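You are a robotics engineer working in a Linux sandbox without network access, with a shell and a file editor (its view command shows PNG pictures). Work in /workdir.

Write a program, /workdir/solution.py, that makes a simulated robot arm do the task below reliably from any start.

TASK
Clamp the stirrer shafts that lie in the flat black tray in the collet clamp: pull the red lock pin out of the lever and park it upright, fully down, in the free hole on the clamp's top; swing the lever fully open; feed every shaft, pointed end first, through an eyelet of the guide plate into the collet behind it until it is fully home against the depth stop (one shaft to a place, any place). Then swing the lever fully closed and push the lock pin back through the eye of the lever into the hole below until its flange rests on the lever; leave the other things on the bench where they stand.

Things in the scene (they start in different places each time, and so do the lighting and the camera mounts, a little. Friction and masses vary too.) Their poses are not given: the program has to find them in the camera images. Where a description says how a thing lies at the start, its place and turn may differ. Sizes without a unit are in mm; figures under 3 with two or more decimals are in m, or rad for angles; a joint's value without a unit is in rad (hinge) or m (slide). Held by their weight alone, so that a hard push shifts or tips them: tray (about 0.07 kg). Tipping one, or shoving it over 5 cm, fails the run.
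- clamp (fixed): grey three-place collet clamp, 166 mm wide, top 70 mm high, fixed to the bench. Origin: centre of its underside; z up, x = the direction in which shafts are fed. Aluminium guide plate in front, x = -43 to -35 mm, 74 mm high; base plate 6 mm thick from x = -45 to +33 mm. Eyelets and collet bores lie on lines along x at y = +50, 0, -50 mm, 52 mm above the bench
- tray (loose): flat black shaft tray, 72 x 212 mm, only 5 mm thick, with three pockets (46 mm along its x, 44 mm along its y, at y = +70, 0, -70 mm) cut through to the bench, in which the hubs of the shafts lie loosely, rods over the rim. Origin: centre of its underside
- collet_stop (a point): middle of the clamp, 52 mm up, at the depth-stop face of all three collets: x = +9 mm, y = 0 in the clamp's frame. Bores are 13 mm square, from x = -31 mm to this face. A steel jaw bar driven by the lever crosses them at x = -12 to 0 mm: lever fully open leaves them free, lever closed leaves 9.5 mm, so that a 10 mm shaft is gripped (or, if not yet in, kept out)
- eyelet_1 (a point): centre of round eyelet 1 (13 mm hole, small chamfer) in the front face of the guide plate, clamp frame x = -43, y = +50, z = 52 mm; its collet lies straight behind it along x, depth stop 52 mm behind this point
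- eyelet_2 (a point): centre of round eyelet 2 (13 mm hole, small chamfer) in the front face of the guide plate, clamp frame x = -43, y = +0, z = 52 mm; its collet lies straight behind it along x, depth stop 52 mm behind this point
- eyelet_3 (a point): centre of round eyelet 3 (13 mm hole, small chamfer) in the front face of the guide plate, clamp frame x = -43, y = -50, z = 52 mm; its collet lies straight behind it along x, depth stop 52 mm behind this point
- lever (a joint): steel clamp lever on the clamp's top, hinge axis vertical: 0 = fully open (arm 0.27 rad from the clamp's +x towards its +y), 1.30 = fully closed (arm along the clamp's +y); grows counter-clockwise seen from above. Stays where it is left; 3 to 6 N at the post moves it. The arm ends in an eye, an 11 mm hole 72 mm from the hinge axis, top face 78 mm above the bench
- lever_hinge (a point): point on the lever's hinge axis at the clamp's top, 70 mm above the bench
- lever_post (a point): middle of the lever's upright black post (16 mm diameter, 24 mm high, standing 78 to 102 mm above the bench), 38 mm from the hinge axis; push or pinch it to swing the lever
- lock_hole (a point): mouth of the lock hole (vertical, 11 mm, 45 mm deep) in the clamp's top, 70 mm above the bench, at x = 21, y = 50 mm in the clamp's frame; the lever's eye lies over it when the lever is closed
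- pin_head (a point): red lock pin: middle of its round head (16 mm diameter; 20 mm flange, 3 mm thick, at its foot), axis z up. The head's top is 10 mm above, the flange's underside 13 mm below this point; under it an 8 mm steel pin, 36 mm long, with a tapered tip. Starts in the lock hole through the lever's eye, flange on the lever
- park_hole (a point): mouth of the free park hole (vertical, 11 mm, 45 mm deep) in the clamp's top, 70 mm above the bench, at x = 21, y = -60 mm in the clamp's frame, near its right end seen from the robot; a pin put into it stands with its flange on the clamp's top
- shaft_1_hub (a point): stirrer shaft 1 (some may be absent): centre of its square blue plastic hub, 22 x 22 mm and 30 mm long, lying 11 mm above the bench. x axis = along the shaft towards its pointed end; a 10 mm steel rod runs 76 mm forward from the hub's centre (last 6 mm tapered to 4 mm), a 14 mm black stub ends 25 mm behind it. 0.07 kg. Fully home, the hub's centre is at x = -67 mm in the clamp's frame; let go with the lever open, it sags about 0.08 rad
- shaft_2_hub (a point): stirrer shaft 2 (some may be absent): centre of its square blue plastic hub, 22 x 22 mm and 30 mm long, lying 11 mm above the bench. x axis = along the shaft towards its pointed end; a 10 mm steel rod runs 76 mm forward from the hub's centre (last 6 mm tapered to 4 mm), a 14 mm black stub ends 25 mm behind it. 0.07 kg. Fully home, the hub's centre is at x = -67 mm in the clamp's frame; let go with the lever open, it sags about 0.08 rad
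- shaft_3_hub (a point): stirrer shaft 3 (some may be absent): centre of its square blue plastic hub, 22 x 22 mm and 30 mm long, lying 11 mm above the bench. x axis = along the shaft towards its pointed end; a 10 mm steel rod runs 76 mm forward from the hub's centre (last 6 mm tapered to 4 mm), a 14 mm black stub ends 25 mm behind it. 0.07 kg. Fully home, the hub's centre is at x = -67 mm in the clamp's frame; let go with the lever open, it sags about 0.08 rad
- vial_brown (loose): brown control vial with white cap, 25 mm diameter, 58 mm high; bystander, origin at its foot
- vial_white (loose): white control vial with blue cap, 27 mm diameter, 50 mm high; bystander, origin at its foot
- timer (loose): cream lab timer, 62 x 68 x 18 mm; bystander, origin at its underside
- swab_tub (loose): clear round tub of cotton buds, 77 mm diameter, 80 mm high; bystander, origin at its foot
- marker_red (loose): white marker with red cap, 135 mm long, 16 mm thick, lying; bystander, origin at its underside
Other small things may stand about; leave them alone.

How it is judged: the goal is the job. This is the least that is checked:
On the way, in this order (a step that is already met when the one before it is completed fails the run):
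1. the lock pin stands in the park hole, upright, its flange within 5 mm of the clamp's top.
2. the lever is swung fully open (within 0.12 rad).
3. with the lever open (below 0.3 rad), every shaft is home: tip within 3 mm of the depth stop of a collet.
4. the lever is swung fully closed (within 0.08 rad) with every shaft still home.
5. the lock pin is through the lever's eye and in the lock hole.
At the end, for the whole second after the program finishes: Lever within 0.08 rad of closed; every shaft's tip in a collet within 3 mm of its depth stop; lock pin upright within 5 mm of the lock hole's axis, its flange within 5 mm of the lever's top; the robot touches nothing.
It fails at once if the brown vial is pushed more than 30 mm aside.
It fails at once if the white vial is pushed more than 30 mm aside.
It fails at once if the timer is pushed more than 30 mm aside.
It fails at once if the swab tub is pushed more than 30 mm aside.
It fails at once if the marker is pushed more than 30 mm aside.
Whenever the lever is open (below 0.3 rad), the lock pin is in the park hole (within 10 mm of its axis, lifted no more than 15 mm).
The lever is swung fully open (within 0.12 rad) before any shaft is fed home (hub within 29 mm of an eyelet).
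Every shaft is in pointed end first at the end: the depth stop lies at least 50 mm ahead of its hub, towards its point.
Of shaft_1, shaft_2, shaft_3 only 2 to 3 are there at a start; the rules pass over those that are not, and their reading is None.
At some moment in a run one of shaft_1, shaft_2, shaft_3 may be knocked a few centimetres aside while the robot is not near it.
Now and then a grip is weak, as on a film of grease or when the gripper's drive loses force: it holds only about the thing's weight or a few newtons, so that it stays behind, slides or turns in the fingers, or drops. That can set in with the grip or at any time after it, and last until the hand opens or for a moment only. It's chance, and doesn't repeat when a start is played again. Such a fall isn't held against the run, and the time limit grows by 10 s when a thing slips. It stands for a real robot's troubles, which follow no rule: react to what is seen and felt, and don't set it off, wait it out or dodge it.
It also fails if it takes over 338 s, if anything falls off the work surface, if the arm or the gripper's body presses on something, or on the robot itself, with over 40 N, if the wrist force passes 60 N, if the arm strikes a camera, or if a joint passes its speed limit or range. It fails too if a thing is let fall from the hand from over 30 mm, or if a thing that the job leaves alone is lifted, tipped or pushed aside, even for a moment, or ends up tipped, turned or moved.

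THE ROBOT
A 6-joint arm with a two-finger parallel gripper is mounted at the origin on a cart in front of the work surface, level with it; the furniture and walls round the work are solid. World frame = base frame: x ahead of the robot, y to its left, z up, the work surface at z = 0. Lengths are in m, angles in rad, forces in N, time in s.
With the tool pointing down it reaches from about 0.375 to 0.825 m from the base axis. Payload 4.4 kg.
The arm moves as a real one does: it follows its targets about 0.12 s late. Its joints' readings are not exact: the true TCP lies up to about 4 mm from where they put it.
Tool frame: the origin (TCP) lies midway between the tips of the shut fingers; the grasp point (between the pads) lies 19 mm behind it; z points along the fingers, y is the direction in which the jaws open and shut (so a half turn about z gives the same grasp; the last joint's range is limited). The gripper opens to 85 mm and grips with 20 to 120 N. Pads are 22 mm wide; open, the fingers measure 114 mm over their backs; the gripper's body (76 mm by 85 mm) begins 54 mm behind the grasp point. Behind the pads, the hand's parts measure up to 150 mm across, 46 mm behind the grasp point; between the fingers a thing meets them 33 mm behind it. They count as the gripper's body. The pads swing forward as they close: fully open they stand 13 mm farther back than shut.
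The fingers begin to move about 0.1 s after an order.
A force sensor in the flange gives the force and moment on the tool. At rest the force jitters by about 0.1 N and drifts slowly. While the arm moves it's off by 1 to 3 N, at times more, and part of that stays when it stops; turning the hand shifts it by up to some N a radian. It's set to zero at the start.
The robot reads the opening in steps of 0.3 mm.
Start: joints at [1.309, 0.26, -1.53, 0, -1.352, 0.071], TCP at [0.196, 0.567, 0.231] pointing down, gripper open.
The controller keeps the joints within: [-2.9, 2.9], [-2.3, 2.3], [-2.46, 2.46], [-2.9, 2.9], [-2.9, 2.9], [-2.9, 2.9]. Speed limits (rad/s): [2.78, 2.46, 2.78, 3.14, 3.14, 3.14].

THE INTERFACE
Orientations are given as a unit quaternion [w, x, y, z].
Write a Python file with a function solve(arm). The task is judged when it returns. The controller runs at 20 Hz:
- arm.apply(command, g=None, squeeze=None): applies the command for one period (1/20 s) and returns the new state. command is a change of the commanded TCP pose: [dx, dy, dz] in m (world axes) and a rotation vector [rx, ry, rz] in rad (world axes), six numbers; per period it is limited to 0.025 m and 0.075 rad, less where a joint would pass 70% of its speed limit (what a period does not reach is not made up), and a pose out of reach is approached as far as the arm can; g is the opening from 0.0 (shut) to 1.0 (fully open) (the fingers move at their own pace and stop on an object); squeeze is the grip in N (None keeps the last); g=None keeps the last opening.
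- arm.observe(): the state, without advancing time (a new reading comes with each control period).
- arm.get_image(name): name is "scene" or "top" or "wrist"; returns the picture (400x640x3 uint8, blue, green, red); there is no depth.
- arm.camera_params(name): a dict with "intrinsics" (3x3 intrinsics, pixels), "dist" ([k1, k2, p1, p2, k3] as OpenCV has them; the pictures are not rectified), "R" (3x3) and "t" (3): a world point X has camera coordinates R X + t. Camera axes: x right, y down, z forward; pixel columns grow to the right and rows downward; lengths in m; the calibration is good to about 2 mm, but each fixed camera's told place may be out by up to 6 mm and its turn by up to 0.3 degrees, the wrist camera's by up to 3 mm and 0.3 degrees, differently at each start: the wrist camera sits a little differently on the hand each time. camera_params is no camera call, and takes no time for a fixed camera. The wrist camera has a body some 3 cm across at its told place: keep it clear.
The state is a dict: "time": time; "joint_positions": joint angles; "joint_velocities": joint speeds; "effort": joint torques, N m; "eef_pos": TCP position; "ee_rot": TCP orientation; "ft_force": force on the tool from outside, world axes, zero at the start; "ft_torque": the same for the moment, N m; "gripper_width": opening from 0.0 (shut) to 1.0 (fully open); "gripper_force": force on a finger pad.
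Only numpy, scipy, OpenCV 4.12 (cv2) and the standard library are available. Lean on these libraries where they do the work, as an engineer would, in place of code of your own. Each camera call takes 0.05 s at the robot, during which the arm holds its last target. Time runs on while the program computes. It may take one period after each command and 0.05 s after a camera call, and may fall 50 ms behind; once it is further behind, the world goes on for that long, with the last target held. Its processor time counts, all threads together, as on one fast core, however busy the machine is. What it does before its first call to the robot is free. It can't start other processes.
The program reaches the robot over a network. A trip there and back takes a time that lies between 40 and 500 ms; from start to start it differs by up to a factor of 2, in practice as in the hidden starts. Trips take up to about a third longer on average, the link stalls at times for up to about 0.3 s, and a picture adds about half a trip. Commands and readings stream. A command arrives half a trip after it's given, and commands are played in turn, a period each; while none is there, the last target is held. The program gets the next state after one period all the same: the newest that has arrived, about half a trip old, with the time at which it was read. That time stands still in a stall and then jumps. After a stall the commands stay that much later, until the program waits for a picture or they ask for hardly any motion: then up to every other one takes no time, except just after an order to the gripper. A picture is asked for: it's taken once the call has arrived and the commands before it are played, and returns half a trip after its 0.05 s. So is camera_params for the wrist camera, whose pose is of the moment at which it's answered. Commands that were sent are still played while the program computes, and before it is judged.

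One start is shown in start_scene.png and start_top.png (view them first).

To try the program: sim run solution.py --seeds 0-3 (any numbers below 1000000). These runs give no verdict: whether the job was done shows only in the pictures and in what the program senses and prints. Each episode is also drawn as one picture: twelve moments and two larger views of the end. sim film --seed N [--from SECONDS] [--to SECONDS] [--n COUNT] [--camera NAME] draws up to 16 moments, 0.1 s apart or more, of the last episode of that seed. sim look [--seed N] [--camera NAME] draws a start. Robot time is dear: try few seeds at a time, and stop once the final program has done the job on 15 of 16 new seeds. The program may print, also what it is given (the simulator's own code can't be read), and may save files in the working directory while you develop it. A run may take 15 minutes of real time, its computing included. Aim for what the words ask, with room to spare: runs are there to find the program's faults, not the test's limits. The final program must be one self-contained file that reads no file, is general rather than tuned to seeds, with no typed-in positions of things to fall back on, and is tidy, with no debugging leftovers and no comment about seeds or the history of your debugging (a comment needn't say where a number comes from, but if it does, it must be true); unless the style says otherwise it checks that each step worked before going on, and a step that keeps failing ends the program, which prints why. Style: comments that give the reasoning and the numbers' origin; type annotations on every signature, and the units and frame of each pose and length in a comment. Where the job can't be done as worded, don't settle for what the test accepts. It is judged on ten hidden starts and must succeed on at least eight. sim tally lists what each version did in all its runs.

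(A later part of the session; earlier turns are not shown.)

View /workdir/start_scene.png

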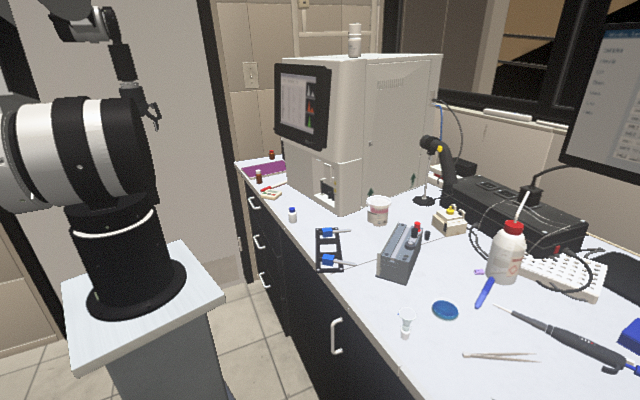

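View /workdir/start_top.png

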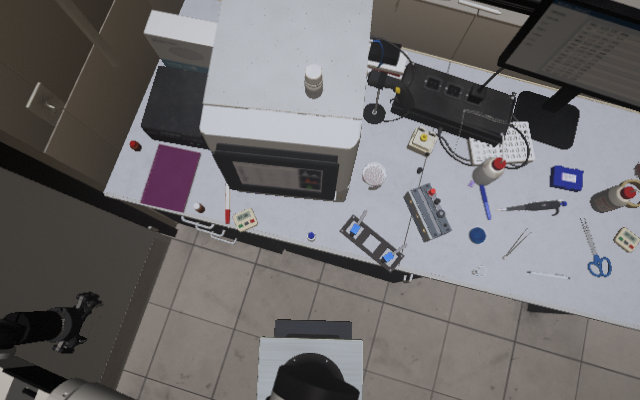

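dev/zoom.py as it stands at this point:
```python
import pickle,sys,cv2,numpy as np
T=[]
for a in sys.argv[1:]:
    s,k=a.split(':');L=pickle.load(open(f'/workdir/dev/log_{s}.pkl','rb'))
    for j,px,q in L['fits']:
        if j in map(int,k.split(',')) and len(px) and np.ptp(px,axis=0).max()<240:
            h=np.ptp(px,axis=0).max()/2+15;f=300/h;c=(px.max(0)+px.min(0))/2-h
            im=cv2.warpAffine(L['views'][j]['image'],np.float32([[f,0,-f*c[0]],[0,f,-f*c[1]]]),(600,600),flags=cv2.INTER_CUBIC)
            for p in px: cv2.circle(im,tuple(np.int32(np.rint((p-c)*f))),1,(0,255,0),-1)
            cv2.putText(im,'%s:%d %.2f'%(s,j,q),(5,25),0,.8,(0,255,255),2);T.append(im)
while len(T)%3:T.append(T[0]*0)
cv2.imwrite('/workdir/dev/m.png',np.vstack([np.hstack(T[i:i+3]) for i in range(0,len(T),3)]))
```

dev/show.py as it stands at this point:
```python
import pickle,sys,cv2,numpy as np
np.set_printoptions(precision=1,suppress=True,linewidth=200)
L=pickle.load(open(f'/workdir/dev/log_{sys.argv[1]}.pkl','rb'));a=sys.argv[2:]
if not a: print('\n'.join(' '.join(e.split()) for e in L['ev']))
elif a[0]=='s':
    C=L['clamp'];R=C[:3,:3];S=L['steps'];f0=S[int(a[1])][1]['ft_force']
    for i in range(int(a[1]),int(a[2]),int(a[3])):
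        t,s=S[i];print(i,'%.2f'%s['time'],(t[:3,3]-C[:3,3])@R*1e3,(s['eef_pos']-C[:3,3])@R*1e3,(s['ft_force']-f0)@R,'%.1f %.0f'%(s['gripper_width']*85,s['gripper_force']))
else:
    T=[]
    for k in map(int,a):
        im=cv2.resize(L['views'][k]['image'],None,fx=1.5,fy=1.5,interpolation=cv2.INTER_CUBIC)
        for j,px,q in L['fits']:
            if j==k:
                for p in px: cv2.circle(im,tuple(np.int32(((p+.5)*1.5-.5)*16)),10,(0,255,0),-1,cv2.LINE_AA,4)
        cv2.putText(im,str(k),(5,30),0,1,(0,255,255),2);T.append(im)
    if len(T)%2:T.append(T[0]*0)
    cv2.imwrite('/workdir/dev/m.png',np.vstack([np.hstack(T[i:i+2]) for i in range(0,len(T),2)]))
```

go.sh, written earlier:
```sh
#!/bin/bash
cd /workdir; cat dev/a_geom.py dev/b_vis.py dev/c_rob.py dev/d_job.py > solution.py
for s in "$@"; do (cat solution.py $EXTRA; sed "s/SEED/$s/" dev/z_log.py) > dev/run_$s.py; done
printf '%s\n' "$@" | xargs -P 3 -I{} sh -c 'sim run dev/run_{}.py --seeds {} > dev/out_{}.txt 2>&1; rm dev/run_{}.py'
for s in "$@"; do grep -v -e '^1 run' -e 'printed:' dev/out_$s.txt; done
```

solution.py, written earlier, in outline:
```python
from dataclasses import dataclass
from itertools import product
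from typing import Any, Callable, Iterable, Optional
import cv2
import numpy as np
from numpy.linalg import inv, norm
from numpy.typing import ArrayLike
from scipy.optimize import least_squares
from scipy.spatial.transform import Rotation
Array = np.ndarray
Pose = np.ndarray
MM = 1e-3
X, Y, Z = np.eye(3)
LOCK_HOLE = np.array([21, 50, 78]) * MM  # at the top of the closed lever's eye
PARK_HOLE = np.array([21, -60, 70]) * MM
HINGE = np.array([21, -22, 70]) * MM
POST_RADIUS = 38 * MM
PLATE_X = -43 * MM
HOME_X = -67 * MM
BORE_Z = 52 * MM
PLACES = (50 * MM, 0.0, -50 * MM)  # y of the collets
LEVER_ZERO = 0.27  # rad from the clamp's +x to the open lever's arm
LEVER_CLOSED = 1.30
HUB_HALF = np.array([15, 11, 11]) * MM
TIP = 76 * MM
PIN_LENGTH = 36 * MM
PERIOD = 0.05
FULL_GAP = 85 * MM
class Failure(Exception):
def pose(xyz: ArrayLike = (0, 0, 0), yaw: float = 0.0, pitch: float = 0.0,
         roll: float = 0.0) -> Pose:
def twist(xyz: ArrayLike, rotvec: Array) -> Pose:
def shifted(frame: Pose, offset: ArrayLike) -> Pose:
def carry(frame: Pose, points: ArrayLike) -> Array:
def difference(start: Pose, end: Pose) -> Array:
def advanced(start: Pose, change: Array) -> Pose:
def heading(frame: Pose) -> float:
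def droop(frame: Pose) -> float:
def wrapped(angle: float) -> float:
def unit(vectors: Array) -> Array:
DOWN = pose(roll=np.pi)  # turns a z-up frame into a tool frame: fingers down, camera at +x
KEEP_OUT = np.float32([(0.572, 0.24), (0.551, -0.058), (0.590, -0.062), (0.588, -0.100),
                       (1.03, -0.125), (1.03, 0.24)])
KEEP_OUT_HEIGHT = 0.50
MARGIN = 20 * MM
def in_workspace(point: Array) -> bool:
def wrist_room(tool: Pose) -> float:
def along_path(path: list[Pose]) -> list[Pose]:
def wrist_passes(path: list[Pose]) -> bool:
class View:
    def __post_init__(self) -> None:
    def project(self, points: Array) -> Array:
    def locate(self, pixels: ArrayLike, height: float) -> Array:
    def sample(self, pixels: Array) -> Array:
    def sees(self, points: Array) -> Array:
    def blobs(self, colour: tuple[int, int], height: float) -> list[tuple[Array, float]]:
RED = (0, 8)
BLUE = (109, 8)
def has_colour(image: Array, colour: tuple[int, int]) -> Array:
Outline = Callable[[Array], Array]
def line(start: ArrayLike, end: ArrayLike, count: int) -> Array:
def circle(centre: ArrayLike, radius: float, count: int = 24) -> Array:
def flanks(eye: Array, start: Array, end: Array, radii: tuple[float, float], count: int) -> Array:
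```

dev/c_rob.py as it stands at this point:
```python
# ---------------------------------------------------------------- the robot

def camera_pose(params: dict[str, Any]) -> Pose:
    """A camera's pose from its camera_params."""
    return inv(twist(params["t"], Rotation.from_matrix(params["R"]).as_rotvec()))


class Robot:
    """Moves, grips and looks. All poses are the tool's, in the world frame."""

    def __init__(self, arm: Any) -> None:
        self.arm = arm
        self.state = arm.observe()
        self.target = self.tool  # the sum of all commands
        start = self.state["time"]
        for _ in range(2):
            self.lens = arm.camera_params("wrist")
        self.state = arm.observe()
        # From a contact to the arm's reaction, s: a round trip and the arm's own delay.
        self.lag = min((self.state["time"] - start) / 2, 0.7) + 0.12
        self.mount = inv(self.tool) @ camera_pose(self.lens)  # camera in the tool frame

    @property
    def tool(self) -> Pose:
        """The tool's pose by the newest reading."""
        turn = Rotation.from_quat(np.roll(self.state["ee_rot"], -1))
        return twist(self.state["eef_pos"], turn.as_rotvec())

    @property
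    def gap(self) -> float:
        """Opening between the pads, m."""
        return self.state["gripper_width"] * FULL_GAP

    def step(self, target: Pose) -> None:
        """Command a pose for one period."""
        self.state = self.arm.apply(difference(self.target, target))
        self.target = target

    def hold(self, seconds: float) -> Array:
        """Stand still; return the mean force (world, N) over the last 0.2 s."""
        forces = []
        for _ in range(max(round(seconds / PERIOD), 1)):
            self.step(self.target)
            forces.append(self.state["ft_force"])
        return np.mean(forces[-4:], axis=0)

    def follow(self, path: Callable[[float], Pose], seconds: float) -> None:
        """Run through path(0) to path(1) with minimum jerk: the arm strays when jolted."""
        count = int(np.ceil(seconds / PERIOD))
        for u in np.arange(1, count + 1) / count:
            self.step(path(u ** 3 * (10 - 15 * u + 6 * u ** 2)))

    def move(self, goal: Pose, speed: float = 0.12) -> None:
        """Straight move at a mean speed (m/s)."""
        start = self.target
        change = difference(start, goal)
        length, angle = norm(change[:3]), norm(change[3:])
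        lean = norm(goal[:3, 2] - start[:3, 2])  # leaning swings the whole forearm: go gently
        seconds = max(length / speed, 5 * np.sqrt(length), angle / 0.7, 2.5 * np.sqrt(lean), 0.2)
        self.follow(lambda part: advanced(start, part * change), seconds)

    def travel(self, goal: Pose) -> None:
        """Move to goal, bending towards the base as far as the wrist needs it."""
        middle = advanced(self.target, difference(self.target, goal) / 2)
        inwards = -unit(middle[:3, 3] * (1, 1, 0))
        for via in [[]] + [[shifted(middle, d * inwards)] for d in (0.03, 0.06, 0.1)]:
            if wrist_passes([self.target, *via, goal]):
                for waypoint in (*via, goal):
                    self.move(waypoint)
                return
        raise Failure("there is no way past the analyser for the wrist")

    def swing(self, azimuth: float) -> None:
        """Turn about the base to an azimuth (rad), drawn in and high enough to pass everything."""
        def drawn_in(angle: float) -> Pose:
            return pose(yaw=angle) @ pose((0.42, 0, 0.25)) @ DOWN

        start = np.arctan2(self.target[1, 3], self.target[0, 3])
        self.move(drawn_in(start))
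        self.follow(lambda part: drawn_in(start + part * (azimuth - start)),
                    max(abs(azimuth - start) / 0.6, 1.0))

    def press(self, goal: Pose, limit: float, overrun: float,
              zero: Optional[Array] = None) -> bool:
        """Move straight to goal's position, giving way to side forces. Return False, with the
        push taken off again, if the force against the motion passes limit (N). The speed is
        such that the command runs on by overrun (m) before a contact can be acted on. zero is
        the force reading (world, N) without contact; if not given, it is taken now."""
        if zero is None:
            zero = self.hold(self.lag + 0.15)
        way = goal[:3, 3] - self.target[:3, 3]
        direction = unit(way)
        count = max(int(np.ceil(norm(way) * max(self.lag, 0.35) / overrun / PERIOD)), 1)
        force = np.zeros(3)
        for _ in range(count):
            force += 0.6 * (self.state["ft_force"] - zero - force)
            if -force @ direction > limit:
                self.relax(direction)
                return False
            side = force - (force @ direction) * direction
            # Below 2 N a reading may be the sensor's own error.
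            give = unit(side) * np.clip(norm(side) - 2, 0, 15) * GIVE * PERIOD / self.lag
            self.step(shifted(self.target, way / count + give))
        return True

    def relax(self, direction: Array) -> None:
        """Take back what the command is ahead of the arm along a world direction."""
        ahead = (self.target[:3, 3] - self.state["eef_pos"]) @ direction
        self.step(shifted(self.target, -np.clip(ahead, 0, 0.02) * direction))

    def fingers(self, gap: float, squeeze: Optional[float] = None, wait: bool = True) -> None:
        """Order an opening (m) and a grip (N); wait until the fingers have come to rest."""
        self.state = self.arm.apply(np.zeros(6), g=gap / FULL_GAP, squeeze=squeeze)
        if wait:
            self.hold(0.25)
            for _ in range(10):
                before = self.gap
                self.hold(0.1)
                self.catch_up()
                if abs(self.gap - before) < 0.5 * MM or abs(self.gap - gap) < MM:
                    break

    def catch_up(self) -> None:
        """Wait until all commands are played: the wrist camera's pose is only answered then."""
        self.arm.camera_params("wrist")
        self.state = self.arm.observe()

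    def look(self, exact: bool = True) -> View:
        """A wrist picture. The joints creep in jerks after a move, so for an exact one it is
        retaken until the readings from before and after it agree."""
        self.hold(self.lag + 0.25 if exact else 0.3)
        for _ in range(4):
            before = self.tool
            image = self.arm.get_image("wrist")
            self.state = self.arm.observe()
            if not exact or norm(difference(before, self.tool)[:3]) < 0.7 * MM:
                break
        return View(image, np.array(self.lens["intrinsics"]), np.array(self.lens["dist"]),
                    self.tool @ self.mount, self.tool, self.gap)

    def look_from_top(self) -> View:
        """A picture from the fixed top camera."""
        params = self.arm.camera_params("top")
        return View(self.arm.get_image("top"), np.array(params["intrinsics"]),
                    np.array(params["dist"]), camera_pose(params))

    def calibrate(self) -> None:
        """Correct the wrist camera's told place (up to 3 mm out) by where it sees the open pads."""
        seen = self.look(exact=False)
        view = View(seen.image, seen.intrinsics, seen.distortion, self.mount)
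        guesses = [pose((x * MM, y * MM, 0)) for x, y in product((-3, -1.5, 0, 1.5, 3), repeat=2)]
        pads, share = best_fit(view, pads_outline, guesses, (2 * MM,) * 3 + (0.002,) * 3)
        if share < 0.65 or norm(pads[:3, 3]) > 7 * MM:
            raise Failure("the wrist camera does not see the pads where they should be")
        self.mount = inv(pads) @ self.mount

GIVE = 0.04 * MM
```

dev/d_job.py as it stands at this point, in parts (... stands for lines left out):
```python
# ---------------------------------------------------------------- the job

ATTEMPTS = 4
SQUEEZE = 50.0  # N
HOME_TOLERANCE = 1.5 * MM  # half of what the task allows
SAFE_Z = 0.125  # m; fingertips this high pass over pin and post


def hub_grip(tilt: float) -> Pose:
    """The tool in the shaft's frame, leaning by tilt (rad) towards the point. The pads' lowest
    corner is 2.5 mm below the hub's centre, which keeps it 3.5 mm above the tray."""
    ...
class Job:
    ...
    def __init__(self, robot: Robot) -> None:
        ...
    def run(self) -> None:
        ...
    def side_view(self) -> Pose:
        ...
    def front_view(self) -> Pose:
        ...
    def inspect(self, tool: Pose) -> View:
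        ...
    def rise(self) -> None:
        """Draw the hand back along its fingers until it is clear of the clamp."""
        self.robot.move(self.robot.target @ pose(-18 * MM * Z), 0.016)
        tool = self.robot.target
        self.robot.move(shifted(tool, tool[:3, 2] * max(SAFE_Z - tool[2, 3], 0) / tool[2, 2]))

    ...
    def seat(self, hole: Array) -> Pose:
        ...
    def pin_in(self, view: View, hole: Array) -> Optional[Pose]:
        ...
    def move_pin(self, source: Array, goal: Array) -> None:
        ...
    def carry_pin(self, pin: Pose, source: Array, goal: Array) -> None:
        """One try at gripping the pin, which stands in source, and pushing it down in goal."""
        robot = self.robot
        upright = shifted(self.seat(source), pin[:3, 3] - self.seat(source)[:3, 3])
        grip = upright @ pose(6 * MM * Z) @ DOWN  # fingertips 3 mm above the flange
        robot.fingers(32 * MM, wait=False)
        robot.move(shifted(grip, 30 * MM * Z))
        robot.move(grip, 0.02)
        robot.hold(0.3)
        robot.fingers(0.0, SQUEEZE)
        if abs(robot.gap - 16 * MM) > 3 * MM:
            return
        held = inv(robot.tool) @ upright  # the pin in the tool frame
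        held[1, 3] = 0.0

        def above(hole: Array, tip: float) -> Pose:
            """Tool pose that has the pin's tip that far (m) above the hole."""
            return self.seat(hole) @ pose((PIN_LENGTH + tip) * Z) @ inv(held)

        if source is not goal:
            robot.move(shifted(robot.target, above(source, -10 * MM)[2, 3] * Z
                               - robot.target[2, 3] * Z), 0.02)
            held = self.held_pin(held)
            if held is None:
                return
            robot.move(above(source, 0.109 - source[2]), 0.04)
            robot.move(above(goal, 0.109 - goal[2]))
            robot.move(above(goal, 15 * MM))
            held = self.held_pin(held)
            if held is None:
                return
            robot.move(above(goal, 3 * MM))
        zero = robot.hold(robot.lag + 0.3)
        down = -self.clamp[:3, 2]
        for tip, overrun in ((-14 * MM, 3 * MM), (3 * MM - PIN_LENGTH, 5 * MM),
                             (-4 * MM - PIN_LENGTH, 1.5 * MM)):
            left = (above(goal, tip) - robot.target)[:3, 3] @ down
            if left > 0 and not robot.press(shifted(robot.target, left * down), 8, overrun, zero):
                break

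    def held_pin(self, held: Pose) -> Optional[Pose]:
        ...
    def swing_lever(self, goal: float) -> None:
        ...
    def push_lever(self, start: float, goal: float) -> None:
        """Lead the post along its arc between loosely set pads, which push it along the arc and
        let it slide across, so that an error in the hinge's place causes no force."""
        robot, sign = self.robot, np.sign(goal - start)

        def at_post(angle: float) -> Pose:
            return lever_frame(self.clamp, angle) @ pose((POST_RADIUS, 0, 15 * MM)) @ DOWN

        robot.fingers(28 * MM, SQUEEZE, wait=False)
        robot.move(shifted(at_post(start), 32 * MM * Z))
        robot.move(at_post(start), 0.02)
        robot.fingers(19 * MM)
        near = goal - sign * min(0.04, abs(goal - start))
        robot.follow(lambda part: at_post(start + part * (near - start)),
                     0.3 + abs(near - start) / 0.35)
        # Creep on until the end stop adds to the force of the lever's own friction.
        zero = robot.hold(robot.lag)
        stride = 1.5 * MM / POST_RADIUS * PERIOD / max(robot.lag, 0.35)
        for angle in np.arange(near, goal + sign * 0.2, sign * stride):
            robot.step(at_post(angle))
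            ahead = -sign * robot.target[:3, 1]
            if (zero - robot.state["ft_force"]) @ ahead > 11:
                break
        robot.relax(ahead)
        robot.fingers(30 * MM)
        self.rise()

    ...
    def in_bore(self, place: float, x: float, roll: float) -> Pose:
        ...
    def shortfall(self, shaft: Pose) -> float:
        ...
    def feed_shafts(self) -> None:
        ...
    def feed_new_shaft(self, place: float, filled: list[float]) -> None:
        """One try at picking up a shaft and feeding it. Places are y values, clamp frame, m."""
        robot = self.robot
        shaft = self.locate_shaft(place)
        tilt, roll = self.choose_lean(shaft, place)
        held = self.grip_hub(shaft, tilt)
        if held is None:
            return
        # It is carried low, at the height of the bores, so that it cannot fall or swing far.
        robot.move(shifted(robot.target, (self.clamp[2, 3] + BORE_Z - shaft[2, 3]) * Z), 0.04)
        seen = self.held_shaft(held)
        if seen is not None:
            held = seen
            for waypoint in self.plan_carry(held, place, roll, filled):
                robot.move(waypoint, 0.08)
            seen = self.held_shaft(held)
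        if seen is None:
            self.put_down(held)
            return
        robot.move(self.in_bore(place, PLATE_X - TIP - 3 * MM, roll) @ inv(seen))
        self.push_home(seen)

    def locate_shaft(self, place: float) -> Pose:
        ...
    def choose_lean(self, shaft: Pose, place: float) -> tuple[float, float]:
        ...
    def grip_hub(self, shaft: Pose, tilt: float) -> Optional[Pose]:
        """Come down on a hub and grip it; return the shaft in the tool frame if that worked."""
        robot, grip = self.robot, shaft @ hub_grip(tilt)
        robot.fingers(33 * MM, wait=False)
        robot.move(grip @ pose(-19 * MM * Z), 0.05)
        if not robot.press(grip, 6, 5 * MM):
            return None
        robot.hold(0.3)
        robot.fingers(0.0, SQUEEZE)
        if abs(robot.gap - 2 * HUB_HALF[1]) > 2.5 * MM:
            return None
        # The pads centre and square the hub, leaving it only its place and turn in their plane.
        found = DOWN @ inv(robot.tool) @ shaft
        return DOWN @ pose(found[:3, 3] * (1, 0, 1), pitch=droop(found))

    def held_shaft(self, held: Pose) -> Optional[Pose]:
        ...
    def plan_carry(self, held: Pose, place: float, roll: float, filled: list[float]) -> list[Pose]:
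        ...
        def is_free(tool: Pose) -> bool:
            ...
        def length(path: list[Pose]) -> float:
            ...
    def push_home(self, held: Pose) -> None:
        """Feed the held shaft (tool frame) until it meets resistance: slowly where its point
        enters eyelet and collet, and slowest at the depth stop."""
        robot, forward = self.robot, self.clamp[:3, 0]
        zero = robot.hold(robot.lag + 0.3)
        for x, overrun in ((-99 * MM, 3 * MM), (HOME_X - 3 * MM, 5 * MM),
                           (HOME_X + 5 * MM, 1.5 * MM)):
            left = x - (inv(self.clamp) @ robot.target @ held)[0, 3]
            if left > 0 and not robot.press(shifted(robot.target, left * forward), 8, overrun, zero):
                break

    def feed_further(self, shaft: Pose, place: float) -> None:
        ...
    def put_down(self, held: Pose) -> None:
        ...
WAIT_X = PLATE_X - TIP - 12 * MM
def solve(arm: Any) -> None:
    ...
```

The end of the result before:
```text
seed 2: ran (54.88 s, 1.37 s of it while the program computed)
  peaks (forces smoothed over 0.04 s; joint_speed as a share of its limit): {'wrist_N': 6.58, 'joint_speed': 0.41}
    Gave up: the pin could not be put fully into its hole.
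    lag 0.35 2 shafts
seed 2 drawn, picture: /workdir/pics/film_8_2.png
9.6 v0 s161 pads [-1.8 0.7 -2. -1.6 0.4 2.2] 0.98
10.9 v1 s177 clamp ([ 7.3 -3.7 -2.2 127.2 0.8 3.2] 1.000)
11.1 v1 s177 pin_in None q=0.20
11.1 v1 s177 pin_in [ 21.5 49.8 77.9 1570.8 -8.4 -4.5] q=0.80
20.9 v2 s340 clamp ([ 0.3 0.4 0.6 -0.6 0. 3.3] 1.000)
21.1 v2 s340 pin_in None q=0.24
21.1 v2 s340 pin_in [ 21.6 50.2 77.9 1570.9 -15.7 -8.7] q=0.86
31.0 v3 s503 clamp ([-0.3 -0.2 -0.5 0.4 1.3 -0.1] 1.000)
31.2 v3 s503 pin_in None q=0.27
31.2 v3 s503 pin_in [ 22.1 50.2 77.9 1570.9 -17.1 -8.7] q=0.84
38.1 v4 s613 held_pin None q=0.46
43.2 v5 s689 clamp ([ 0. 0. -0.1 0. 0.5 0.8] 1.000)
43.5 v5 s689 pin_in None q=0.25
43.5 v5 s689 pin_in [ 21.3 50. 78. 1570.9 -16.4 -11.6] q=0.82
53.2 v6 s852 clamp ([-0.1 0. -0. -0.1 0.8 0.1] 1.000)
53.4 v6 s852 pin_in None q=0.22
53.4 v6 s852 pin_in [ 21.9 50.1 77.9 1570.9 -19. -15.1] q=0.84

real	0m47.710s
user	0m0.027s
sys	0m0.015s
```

```bash
cd /workdir; python3 dev/zoom.py 2:4; python3 dev/show.py 2 s 225 285 4; python3 dev/show.py 2 s 555 630 4
```

View /workdir/dev/m.png

```text
225 13.62 [21.3 49.9 91.6] [ 22.1  51.9 110.3] [0. 0. 0.] 31.9 0
229 13.82 [21.3 49.9 86.3] [ 21.9  51.5 100.6] [ 0.6 -0.2 -0.8] 31.9 0
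233 14.02 [21.3 49.9 84. ] [20.6 49.9 92.1] [ 0.1 -0.8 -0.9] 31.9 0
237 14.21 [21.3 49.9 83.7] [21.  50.3 87.8] [-0.4 -0.3 -0.5] 31.9 0
241 14.43 [21.3 49.9 83.7] [20.8 50.  84.5] [-0.3  0.  -0.5] 31.9 0
245 14.68 [21.3 49.9 83.7] [20.8 50.1 84.2] [-0.6 -0.1 -0.7] 31.9 0
249 14.80 [21.3 49.9 83.7] [20.9 50.1 84.2] [-0.5 -0.1 -0.5] 31.9 0
253 15.70 [21.3 49.9 83.7] [20.5 50.5 84.2] [ 0.9 -1.6  5.8] 13.0 49
257 15.97 [21.3 49.9 83.7] [20.5 50.5 84.2] [ 0.6 -0.5  0.7] 14.3 11
261 16.47 [21.3 49.9 84.1] [20.5 50.5 84.2] [-0.6 -0.4 -0.3] 31.9 0
265 16.69 [21.3 49.9 86.8] [20.5 50.5 84.2] [-0.4 -0.2 -0.2] 31.9 0
269 16.79 [21.3 49.9 92. ] [20.5 50.5 84.2] [-0.6 -0.1 -0.3] 31.9 0
273 17.06 [21.2 49.9 97.6] [20.5 50.5 84.2] [-0.5 -0.1 -0.3] 31.9 0
277 17.30 [ 21.2  49.9 101. ] [19.6 48.7 84.8] [-0.5 -0.3 -0.6] 31.9 0
281 17.47 [ 21.2  49.9 101.7] [18.6 47.6 90.1] [-0.3 -0.6 -2.1] 31.9 0
555 33.91 [22.  50.2 86.6] [ 22.9  51.8 101.3] [0. 0. 0.] 31.9 0
559 34.10 [22.  50.2 84.3] [21.9 49.9 92.5] [-1.2  1.4  0.4] 31.9 0
563 34.30 [22.  50.2 84. ] [22.2 50.1 87.6] [-0.5  1.2  0.4] 31.9 0
567 34.47 [22.  50.2 84. ] [22.1 50.  85.2] [-0.5  1.1  0. ] 31.9 0
571 34.72 [22.  50.2 84. ] [21.7 50.5 84.7] [-0.6  0.6  0. ] 31.9 0
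575 34.93 [22.  50.2 84. ] [21.7 50.5 84.7] [-0.7  0.5 -0.2] 28.4 0
579 35.67 [22.  50.2 84. ] [21.7 50.5 84.7] [-0.6  0.8 -0.1] 15.2 1
583 36.12 [22.  50.2 84.7] [21.7 50.5 84.7] [-0.7  0.8 -0.1] 15.2 1
587 36.32 [22.  50.2 88.3] [21.7 50.5 84.7] [-0.8  0.7 -0.1] 15.2 1
591 36.53 [22.  50.3 94.6] [21.4 50.7 84.7] [-0.3  1.   0.3] 15.2 1
595 36.69 [ 21.9  50.3 101.9] [21.3 50.8 84.6] [-0.4  0.5  0.1] 15.2 1
599 36.88 [ 21.9  50.4 107.7] [19.1 48.1 86.7] [ 1.1  1.3 -0.5] 16.0 1
603 37.12 [ 21.9  50.4 110.5] [ 20.1  49.5 100.3] [-0.8  1.7  0. ] 14.9 1
607 37.33 [ 21.9  50.4 110.8] [ 21.5  51.3 108.7] [-0.9  1.   0.3] 0.0 0
611 37.52 [ 21.9  50.4 110.8] [ 20.9  50.6 109.8] [-0.9  0.9  0.1] 0.0 0
615 38.39 [ 21.9  50.4 110.8] [ 21.7  50.3 111.3] [-0.7  0.8  0.1] 0.0 0
619 38.59 [ 21.9  50.4 110.8] [ 21.7  50.3 111.3] [-0.4  0.9  0.3] 3.5 0
623 39.08 [ 21.9  50.4 111.5] [ 21.7  50.3 111.3] [-0.4  0.6  0.2] 31.9 0
627 39.26 [ 21.9  50.4 114.9] [ 21.7  50.3 111.3] [-0.6  0.8  0.1] 31.9 0
```

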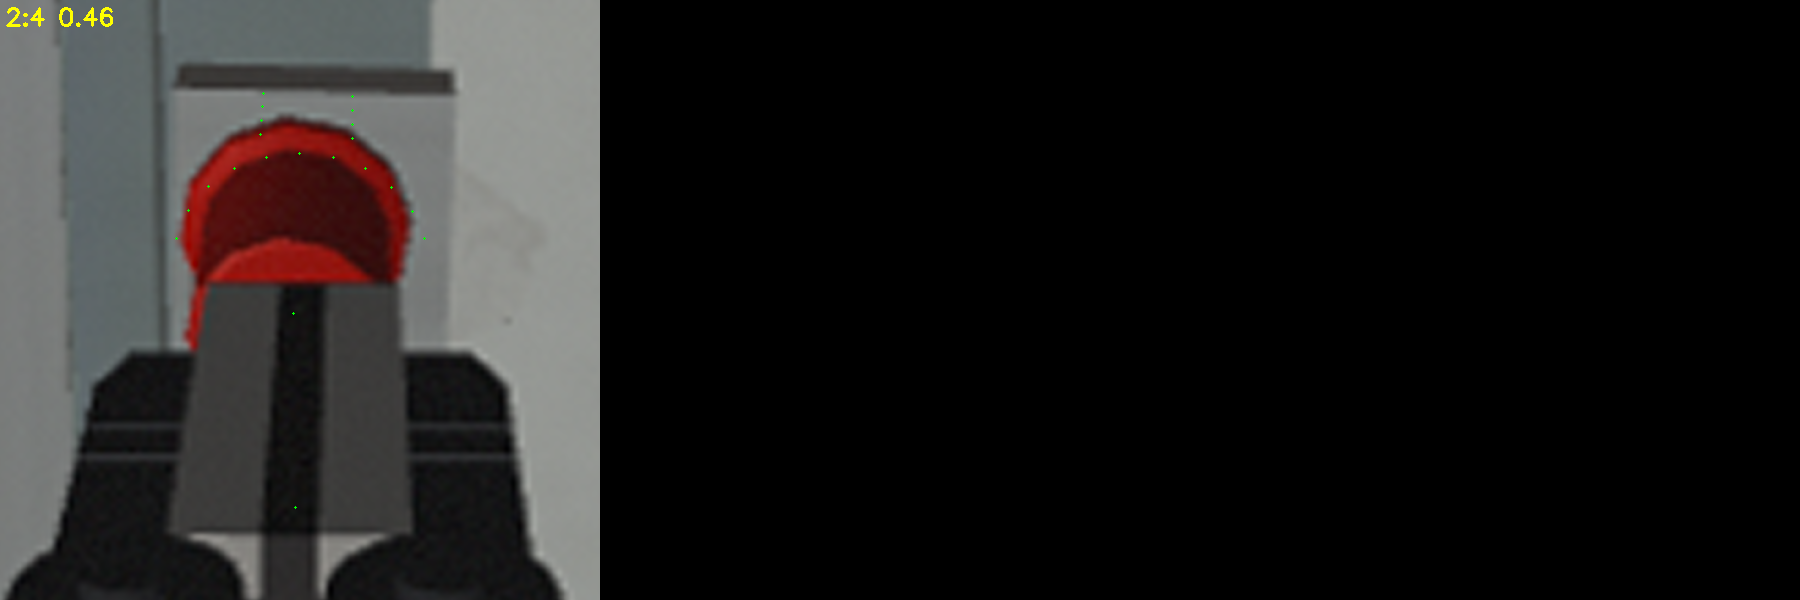

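```bash
cd /workdir; cat > dev/jt.py <<'E'
import sys;sys.path.insert(0,'.');sys.dont_write_bytecode=True
from solution import *
import pickle
def fk(q):
    return pose((0,0,.3451),q[0],q[1])@pose((0,.0211,.3758),0,-q[2])@pose((0,0,.5142),q[3],-q[4])@pose((0,-.0638,.3652),q[5]+np.pi)
S=pickle.load(open(f'dev/log_{sys.argv[1]}.pkl','rb'))['steps'][int(sys.argv[2]):int(sys.argv[3])]
def tp(s): return twist(s['eef_pos'],Rotation.from_quat(s['ee_rot'],scalar_first=True).as_rotvec())
q=S[0][1]['joint_positions'];print(difference(fk(q),tp(S[0][1])));Q=[]
for T,s in S: q=least_squares(lambda q:difference(fk(q),T),q).x;Q.append(q)
Q=np.array(Q);t=np.array([s['time'] for _,s in S]);A=np.array([s['joint_positions'] for _,s in S]);E=np.array([s['effort'] for _,s in S])
im=np.full((1600,1900,3),255,'u1');lag=float(sys.argv[4])
from scipy.ndimage import median_filter
tc=median_filter(t-.05*np.arange(len(t)),9)+.05*np.arange(len(t))
for r,j in enumerate((0,1,2,4)):
    c=np.interp(t,tc+lag,Q[:,j]);x=(t-t[0])/(t[-1]-t[0])*1900
    for k in range(-3,4): cv2.line(im,(0,200+400*r+50*k),(1900,200+400*r+50*k),(200,200,200) if k else 0)
    for y,col in (((c-A[:,j])*1e4,(0,0,255)),(np.interp(t,tc+lag,np.gradient(Q[:,j]))*20*1e3,(255,0,0)),((E[:,j]-E[:,j].mean())*8,(0,160,0))):
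        cv2.polylines(im,[np.int32(np.c_[x,200+400*r-np.clip(y,-199,199)])],0,col,2)
cv2.imwrite('dev/m.png',im);print(t[0],t[-1])
E
python3 dev/jt.py 2 177 503 0.37
```

View /workdir/dev/m.png

```text
[-3.08782289e-05  2.12367616e-05  4.02183606e-06 -1.22446147e-07
  7.56413155e-08  1.00001215e-04]
11.2167 30.3667
```

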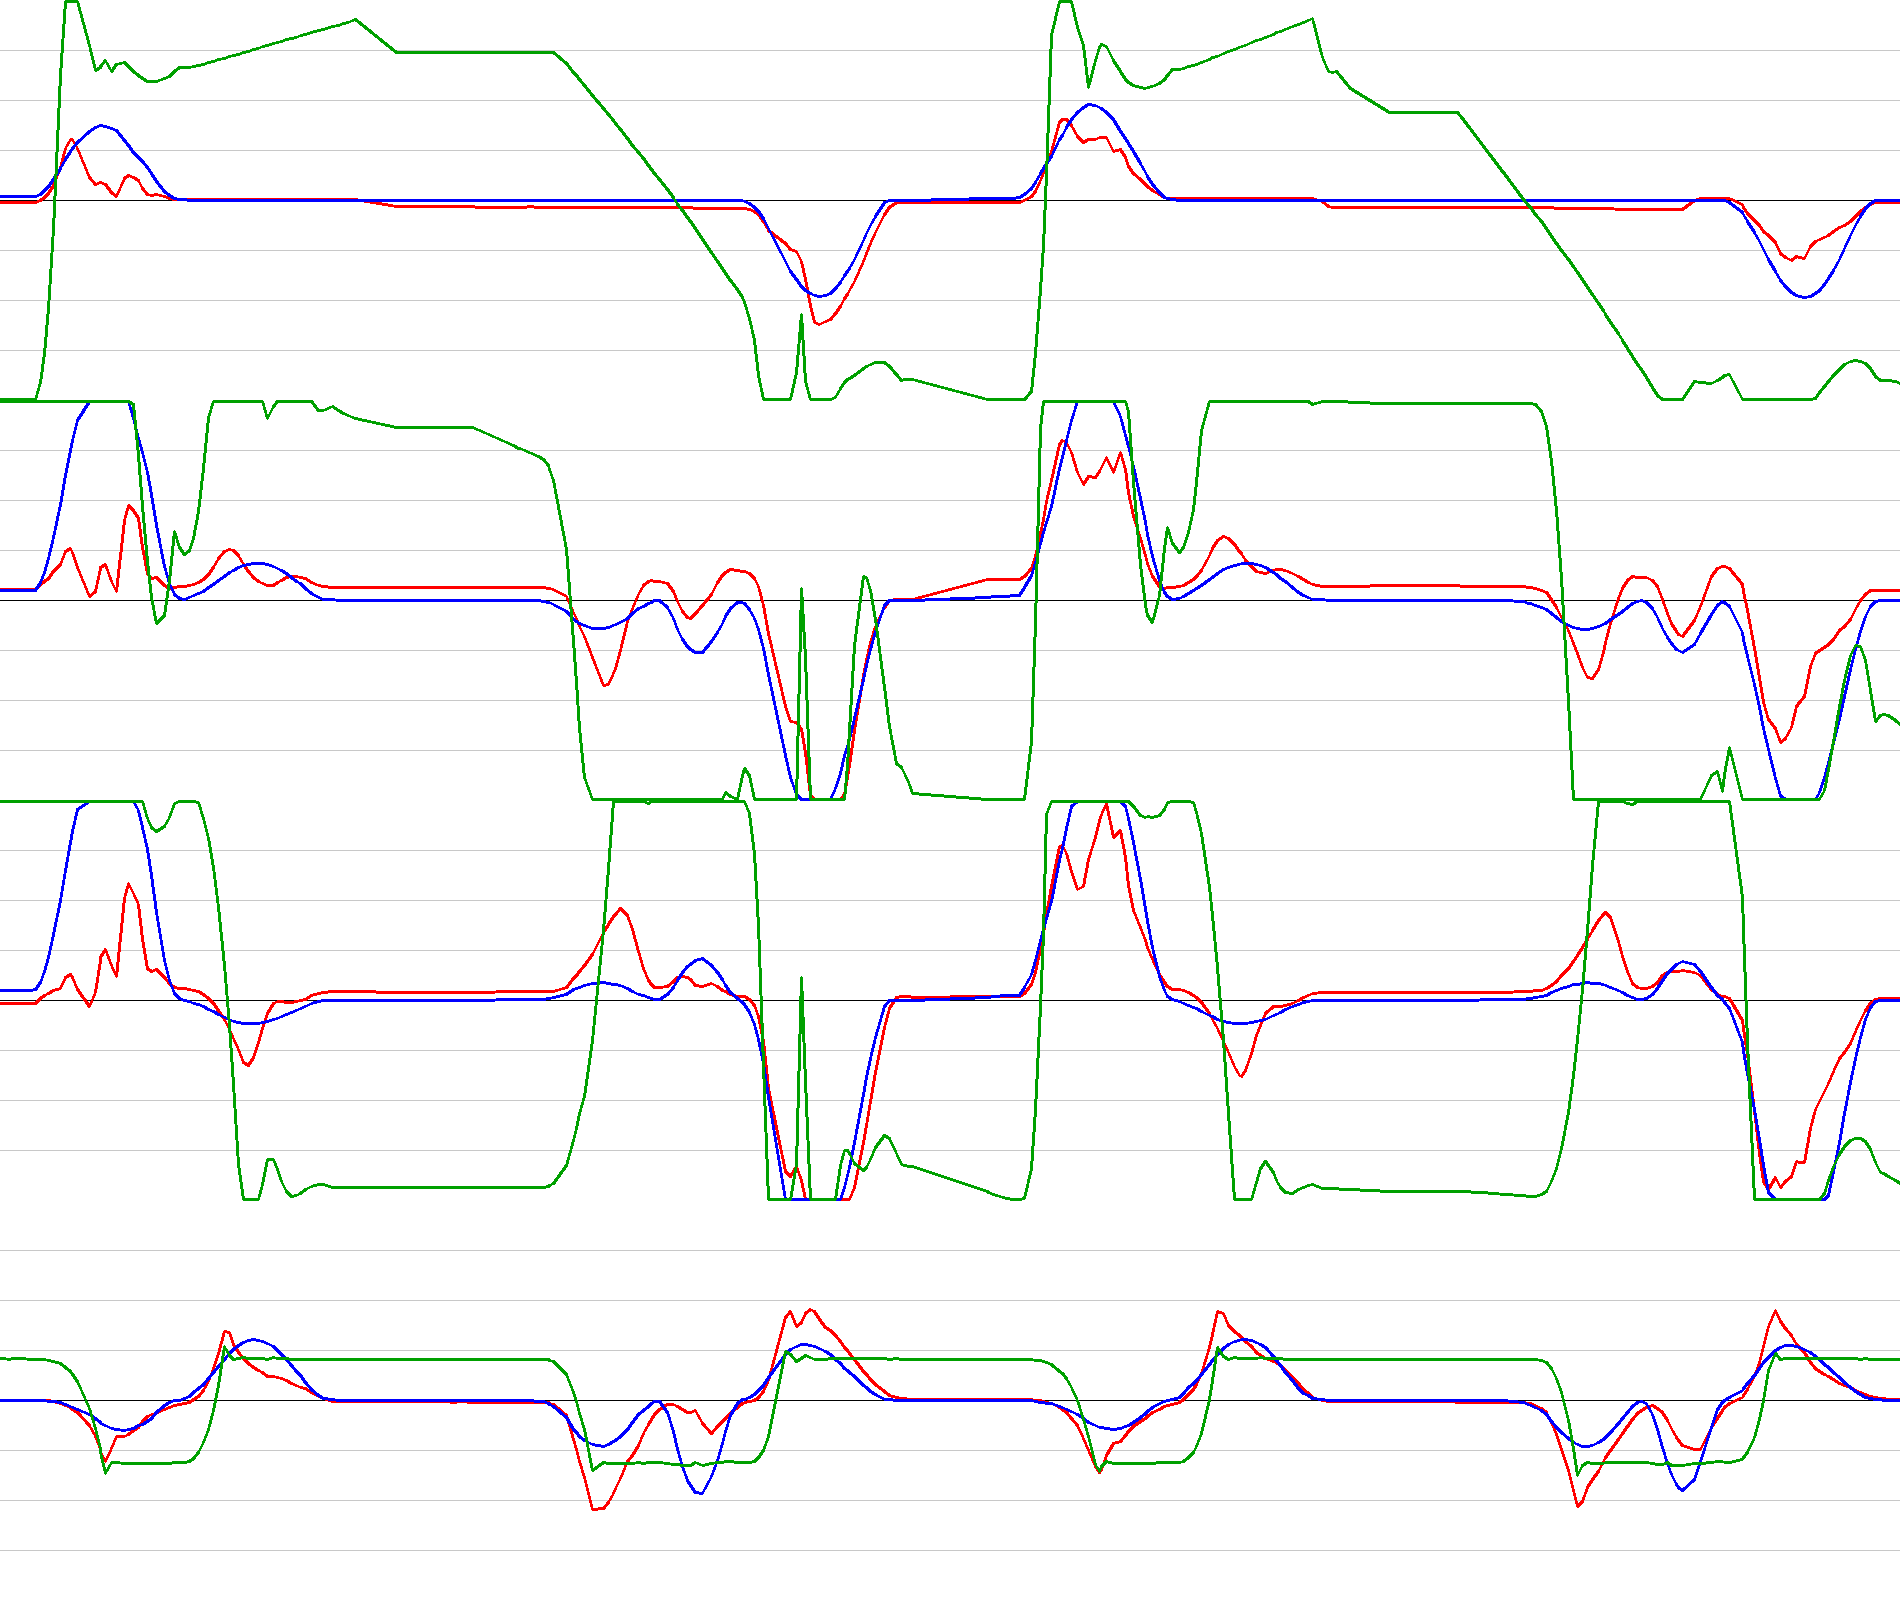

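```bash
cd /workdir; python3 - <<'E'
exec(open('dev/ed.py').read())
sub('c_rob.py','''    def travel(self''','''    def withdraw(self, offset: Array) -> None:
        """Leave a tight spot by offset (world, m). The joints stick when they reverse and break
        loose one by one, which throws the hand 4 mm aside unless they are given time for it."""
        goal = shifted(self.target, offset)
        self.move(shifted(self.target, 1.8 * MM * unit(offset)))
        self.hold(0.8)
        self.move(goal, 0.03)

    def travel(self''','''    def catch_up''','''    def grip(self, width: float) -> bool:
        """Close on a thing of that width (m); grip anew if the pads report hardly any force."""
        for _ in range(3):
            self.fingers(0.0, SQUEEZE)
            # The fingers flex, so a held thing reads up to 3 mm narrower than it is.
            if not width - 5 * MM < self.gap < width + 1.5 * MM:
                return False
            if self.state["gripper_force"] > SQUEEZE / 3:
                return True
            self.fingers(width + 9 * MM)
        return False

    def catch_up''','class Robot:','SQUEEZE = 35.0  # N\n\n\nclass Robot:')
sub('d_job.py','SQUEEZE = 50.0  # N\n','','''        self.robot.move(self.robot.target @ pose(-18 * MM * Z), 0.016)
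''','','''self.robot.move(shifted(tool, tool[:3, 2] * max(SAFE_Z - tool[2, 3], 0) / tool[2, 2]))''','''height = SAFE_Z - tool[2, 3]
        if height > 0:
            self.robot.withdraw(tool[:3, 2] * height / tool[2, 2])''','''        robot.fingers(0.0, SQUEEZE)
        if abs(robot.gap - 16 * MM) > 3 * MM:''','''        if not robot.grip(16 * MM):''','''        robot.fingers(0.0, SQUEEZE)
        if abs(robot.gap - 2 * HUB_HALF[1]) > 2.5 * MM:''','''        if not robot.grip(2 * HUB_HALF[1]):''',
'''            robot.move(shifted(robot.target, above(source, -10 * MM)[2, 3] * Z
                               - robot.target[2, 3] * Z), 0.02)
''','''            robot.withdraw((above(source, -10 * MM) - robot.target)[2, 3] * Z)
''','robot.move(above(goal, 3 * MM))','robot.move(above(goal, 2 * MM), 0.01)','-4 * MM - PIN_LENGTH, 1.5 * MM','-2 * MM - PIN_LENGTH, MM','HOME_X + 5 * MM, 1.5 * MM','HOME_X + 3 * MM, MM',
'PLATE_X - TIP - 3 * MM, roll) @ inv(seen))','PLATE_X - TIP - 3 * MM, roll) @ inv(seen), 0.008)','goal + sign * 0.2','goal + sign * 0.12','stride = 1.5 * MM','stride = MM')
E
time dev/go.sh 2; python3 dev/show.py 2
```

```text
seed 2: ran (170.02 s, 2.88 s of it while the program computed)
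  peaks (forces smoothed over 0.04 s; joint_speed as a share of its limit): {'wrist_N': 31.32, 'joint_speed': 0.44}
    Done: all shafts are home, the lever is closed and locked.
    lag 0.35 2 shafts
seed 2 drawn, picture: /workdir/pics/film_9_2.png
9.6 v0 s161 pads [-1.8 0.7 -2. -1.6 0.4 2.2] 0.98
10.9 v1 s177 clamp ([ 7.3 -3.7 -2.2 127.1 0.8 2.8] 1.000)
11.1 v1 s177 pin_in None q=0.22
11.1 v1 s177 pin_in [ 21.6 49.8 77.9 1570.8 -2.9 -20.3] q=0.82
20.5 v2 s314 held_pin [ 0.2 -0.2 -10.3 -0.7 -51.4 -9.8] q=0.90
25.0 v3 s393 held_pin [ 0.1 -0.2 -10.6 -0.8 -53.1 -11.5] q=0.87
37.3 v4 s621 clamp ([ 0.1 0.2 0.1 -0.4 0.6 2.4] 0.808)
37.4 v4 s621 pin_in [ 20.4 -58.6 69.8 1570.8 -15.2 -6.6] q=0.96
37.4 v4 s621 move_pin None q=0.96
38.7 v5 s637 clamp ([-0.2 0. -0.1 0.6 1.3 1.7] 0.823)
38.7 v5 s637 find_lever 1.299
54.7 v6 s931 clamp ([ 0. 0.1 0.1 -0.8 0.3 1.1] 0.803)
54.7 v6 s931 find_lever 0.039
54.7 v6 s931 swing_lever None q=0.80
58.0 v7 s988 clamp ([-1. -0.3 -0.1 0.4 -0.4 -2.6] 0.917)
58.0 v7 s988 find_fed_shaft None
58.0 v7 s988 find_fed_shaft None
62.2 v8 s1049 find_lying_shaft [-200.7 -115.7 11.5 607.9 45.7 -4.7] q=0.97
62.2 v8 s1049 choose_lean (0 0.000)
64.7 v9 s1086 find_lying_shaft [-201.1 -115.7 9.7 608.7 -23.6 -14.4] q=0.93
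64.7 v9 s1086 choose_lean (0 0.000)
69.2 v9 s1161 grip_hub [ 1.1 0. 2.6 0. -0.6 -0. ]
71.0 v10 s1189 held_shaft [ 1.2 -0.1 2.4 -1.3 3.2 -2.3] q=0.89
71.0 v10 s1189 plan_carry ([ -132.1 0.1 49.6 1.3 -3.3 -3139.3])
73.8 v11 s1232 held_shaft [ 1.2 -0.1 2.5 -2.3 4.3 4.3] q=0.86
82.1 v11 s1399 push_home None
88.7 v12 s1506 clamp ([-0.1 0. -0.1 -0.1 0.2 -0.6] 0.917)
88.9 v12 s1506 find_fed_shaft [ -67.3 -0.3 46.1 20. -115.5 -46.5] q=0.86
88.9 v12 s1506 find_fed_shaft None
94.0 v13 s1595 find_lying_shaft [-322.9 -29.1 9.2 906.7 27.5 1.9] q=0.95
94.0 v13 s1595 choose_lean (0 0.000)
96.5 v14 s1631 find_lying_shaft [-323.2 -29.2 9. 908. 18.2 -7.9] q=0.96
96.5 v14 s1631 choose_lean (0 0.000)
100.9 v14 s1706 grip_hub [ 0.2 0. 2.1 -0. 0.7 -0. ]
102.9 v15 s1734 held_shaft [ 0.3 -0. 2.1 -0.6 24. -2.3] q=0.93
102.9 v15 s1734 plan_carry ([ -190.3 -90. 49.9 0.6 -24. -3139.3] [ -131.3 -50. 49.9 0.6 -24. -3139.3])
107.0 v16 s1806 held_shaft [ 0.2 -0. 2. -2. -28.1 -0.5] q=0.88
115.6 v16 s1980 push_home None
122.4 v17 s2095 clamp ([-0. -0. 0. 0.1 0.8 0.3] 0.918)
122.6 v17 s2095 find_fed_shaft [ -66.9 -0.3 46.7 17.5 -127.1 -43.9] q=0.85
122.7 v17 s2095 find_fed_shaft [ -67.8 -50.5 45.2 16.2 -117.4 -33.3] q=0.84
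126.1 v18 s2152 clamp ([ 0.9 0.3 -0. -1.1 1.3 3.1] 0.823)
126.1 v18 s2152 find_lever 0.025
143.2 v19 s2447 clamp ([ 0.1 -0.1 0. 0.4 0.8 0.6] 0.835)
143.2 v19 s2447 find_lever 1.299
143.2 v19 s2447 swing_lever None q=0.83
144.4 v20 s2463 clamp ([-0.1 0.1 0.1 0.8 0.6 1.2] 0.802)
144.6 v20 s2463 pin_in None q=0.34
144.6 v20 s2463 pin_in [ 20.4 -58.7 69.8 1570.8 -13.8 -6.3] q=0.98
151.4 v21 s2573 held_pin [ -2.1 -0.5 -10.5 -1.5 -46.9 -35.4] q=0.80
155.8 v22 s2653 held_pin [ -3.6 -0. -12.1 -0.8 -10.5 -13.9] q=0.84
168.4 v23 s2886 clamp ([ 0.1 -0.1 0.2 -0. 0. -1.4] 1.000)
168.5 v23 s2886 pin_in [ 21.1 50.5 78. 1570.8 -16.4 -3.8] q=0.82
168.5 v23 s2886 move_pin None q=0.82
168.5 v23 s2886 run None q=0.82

real	4m23.756s
user	0m0.038s
sys	0m0.025s
```

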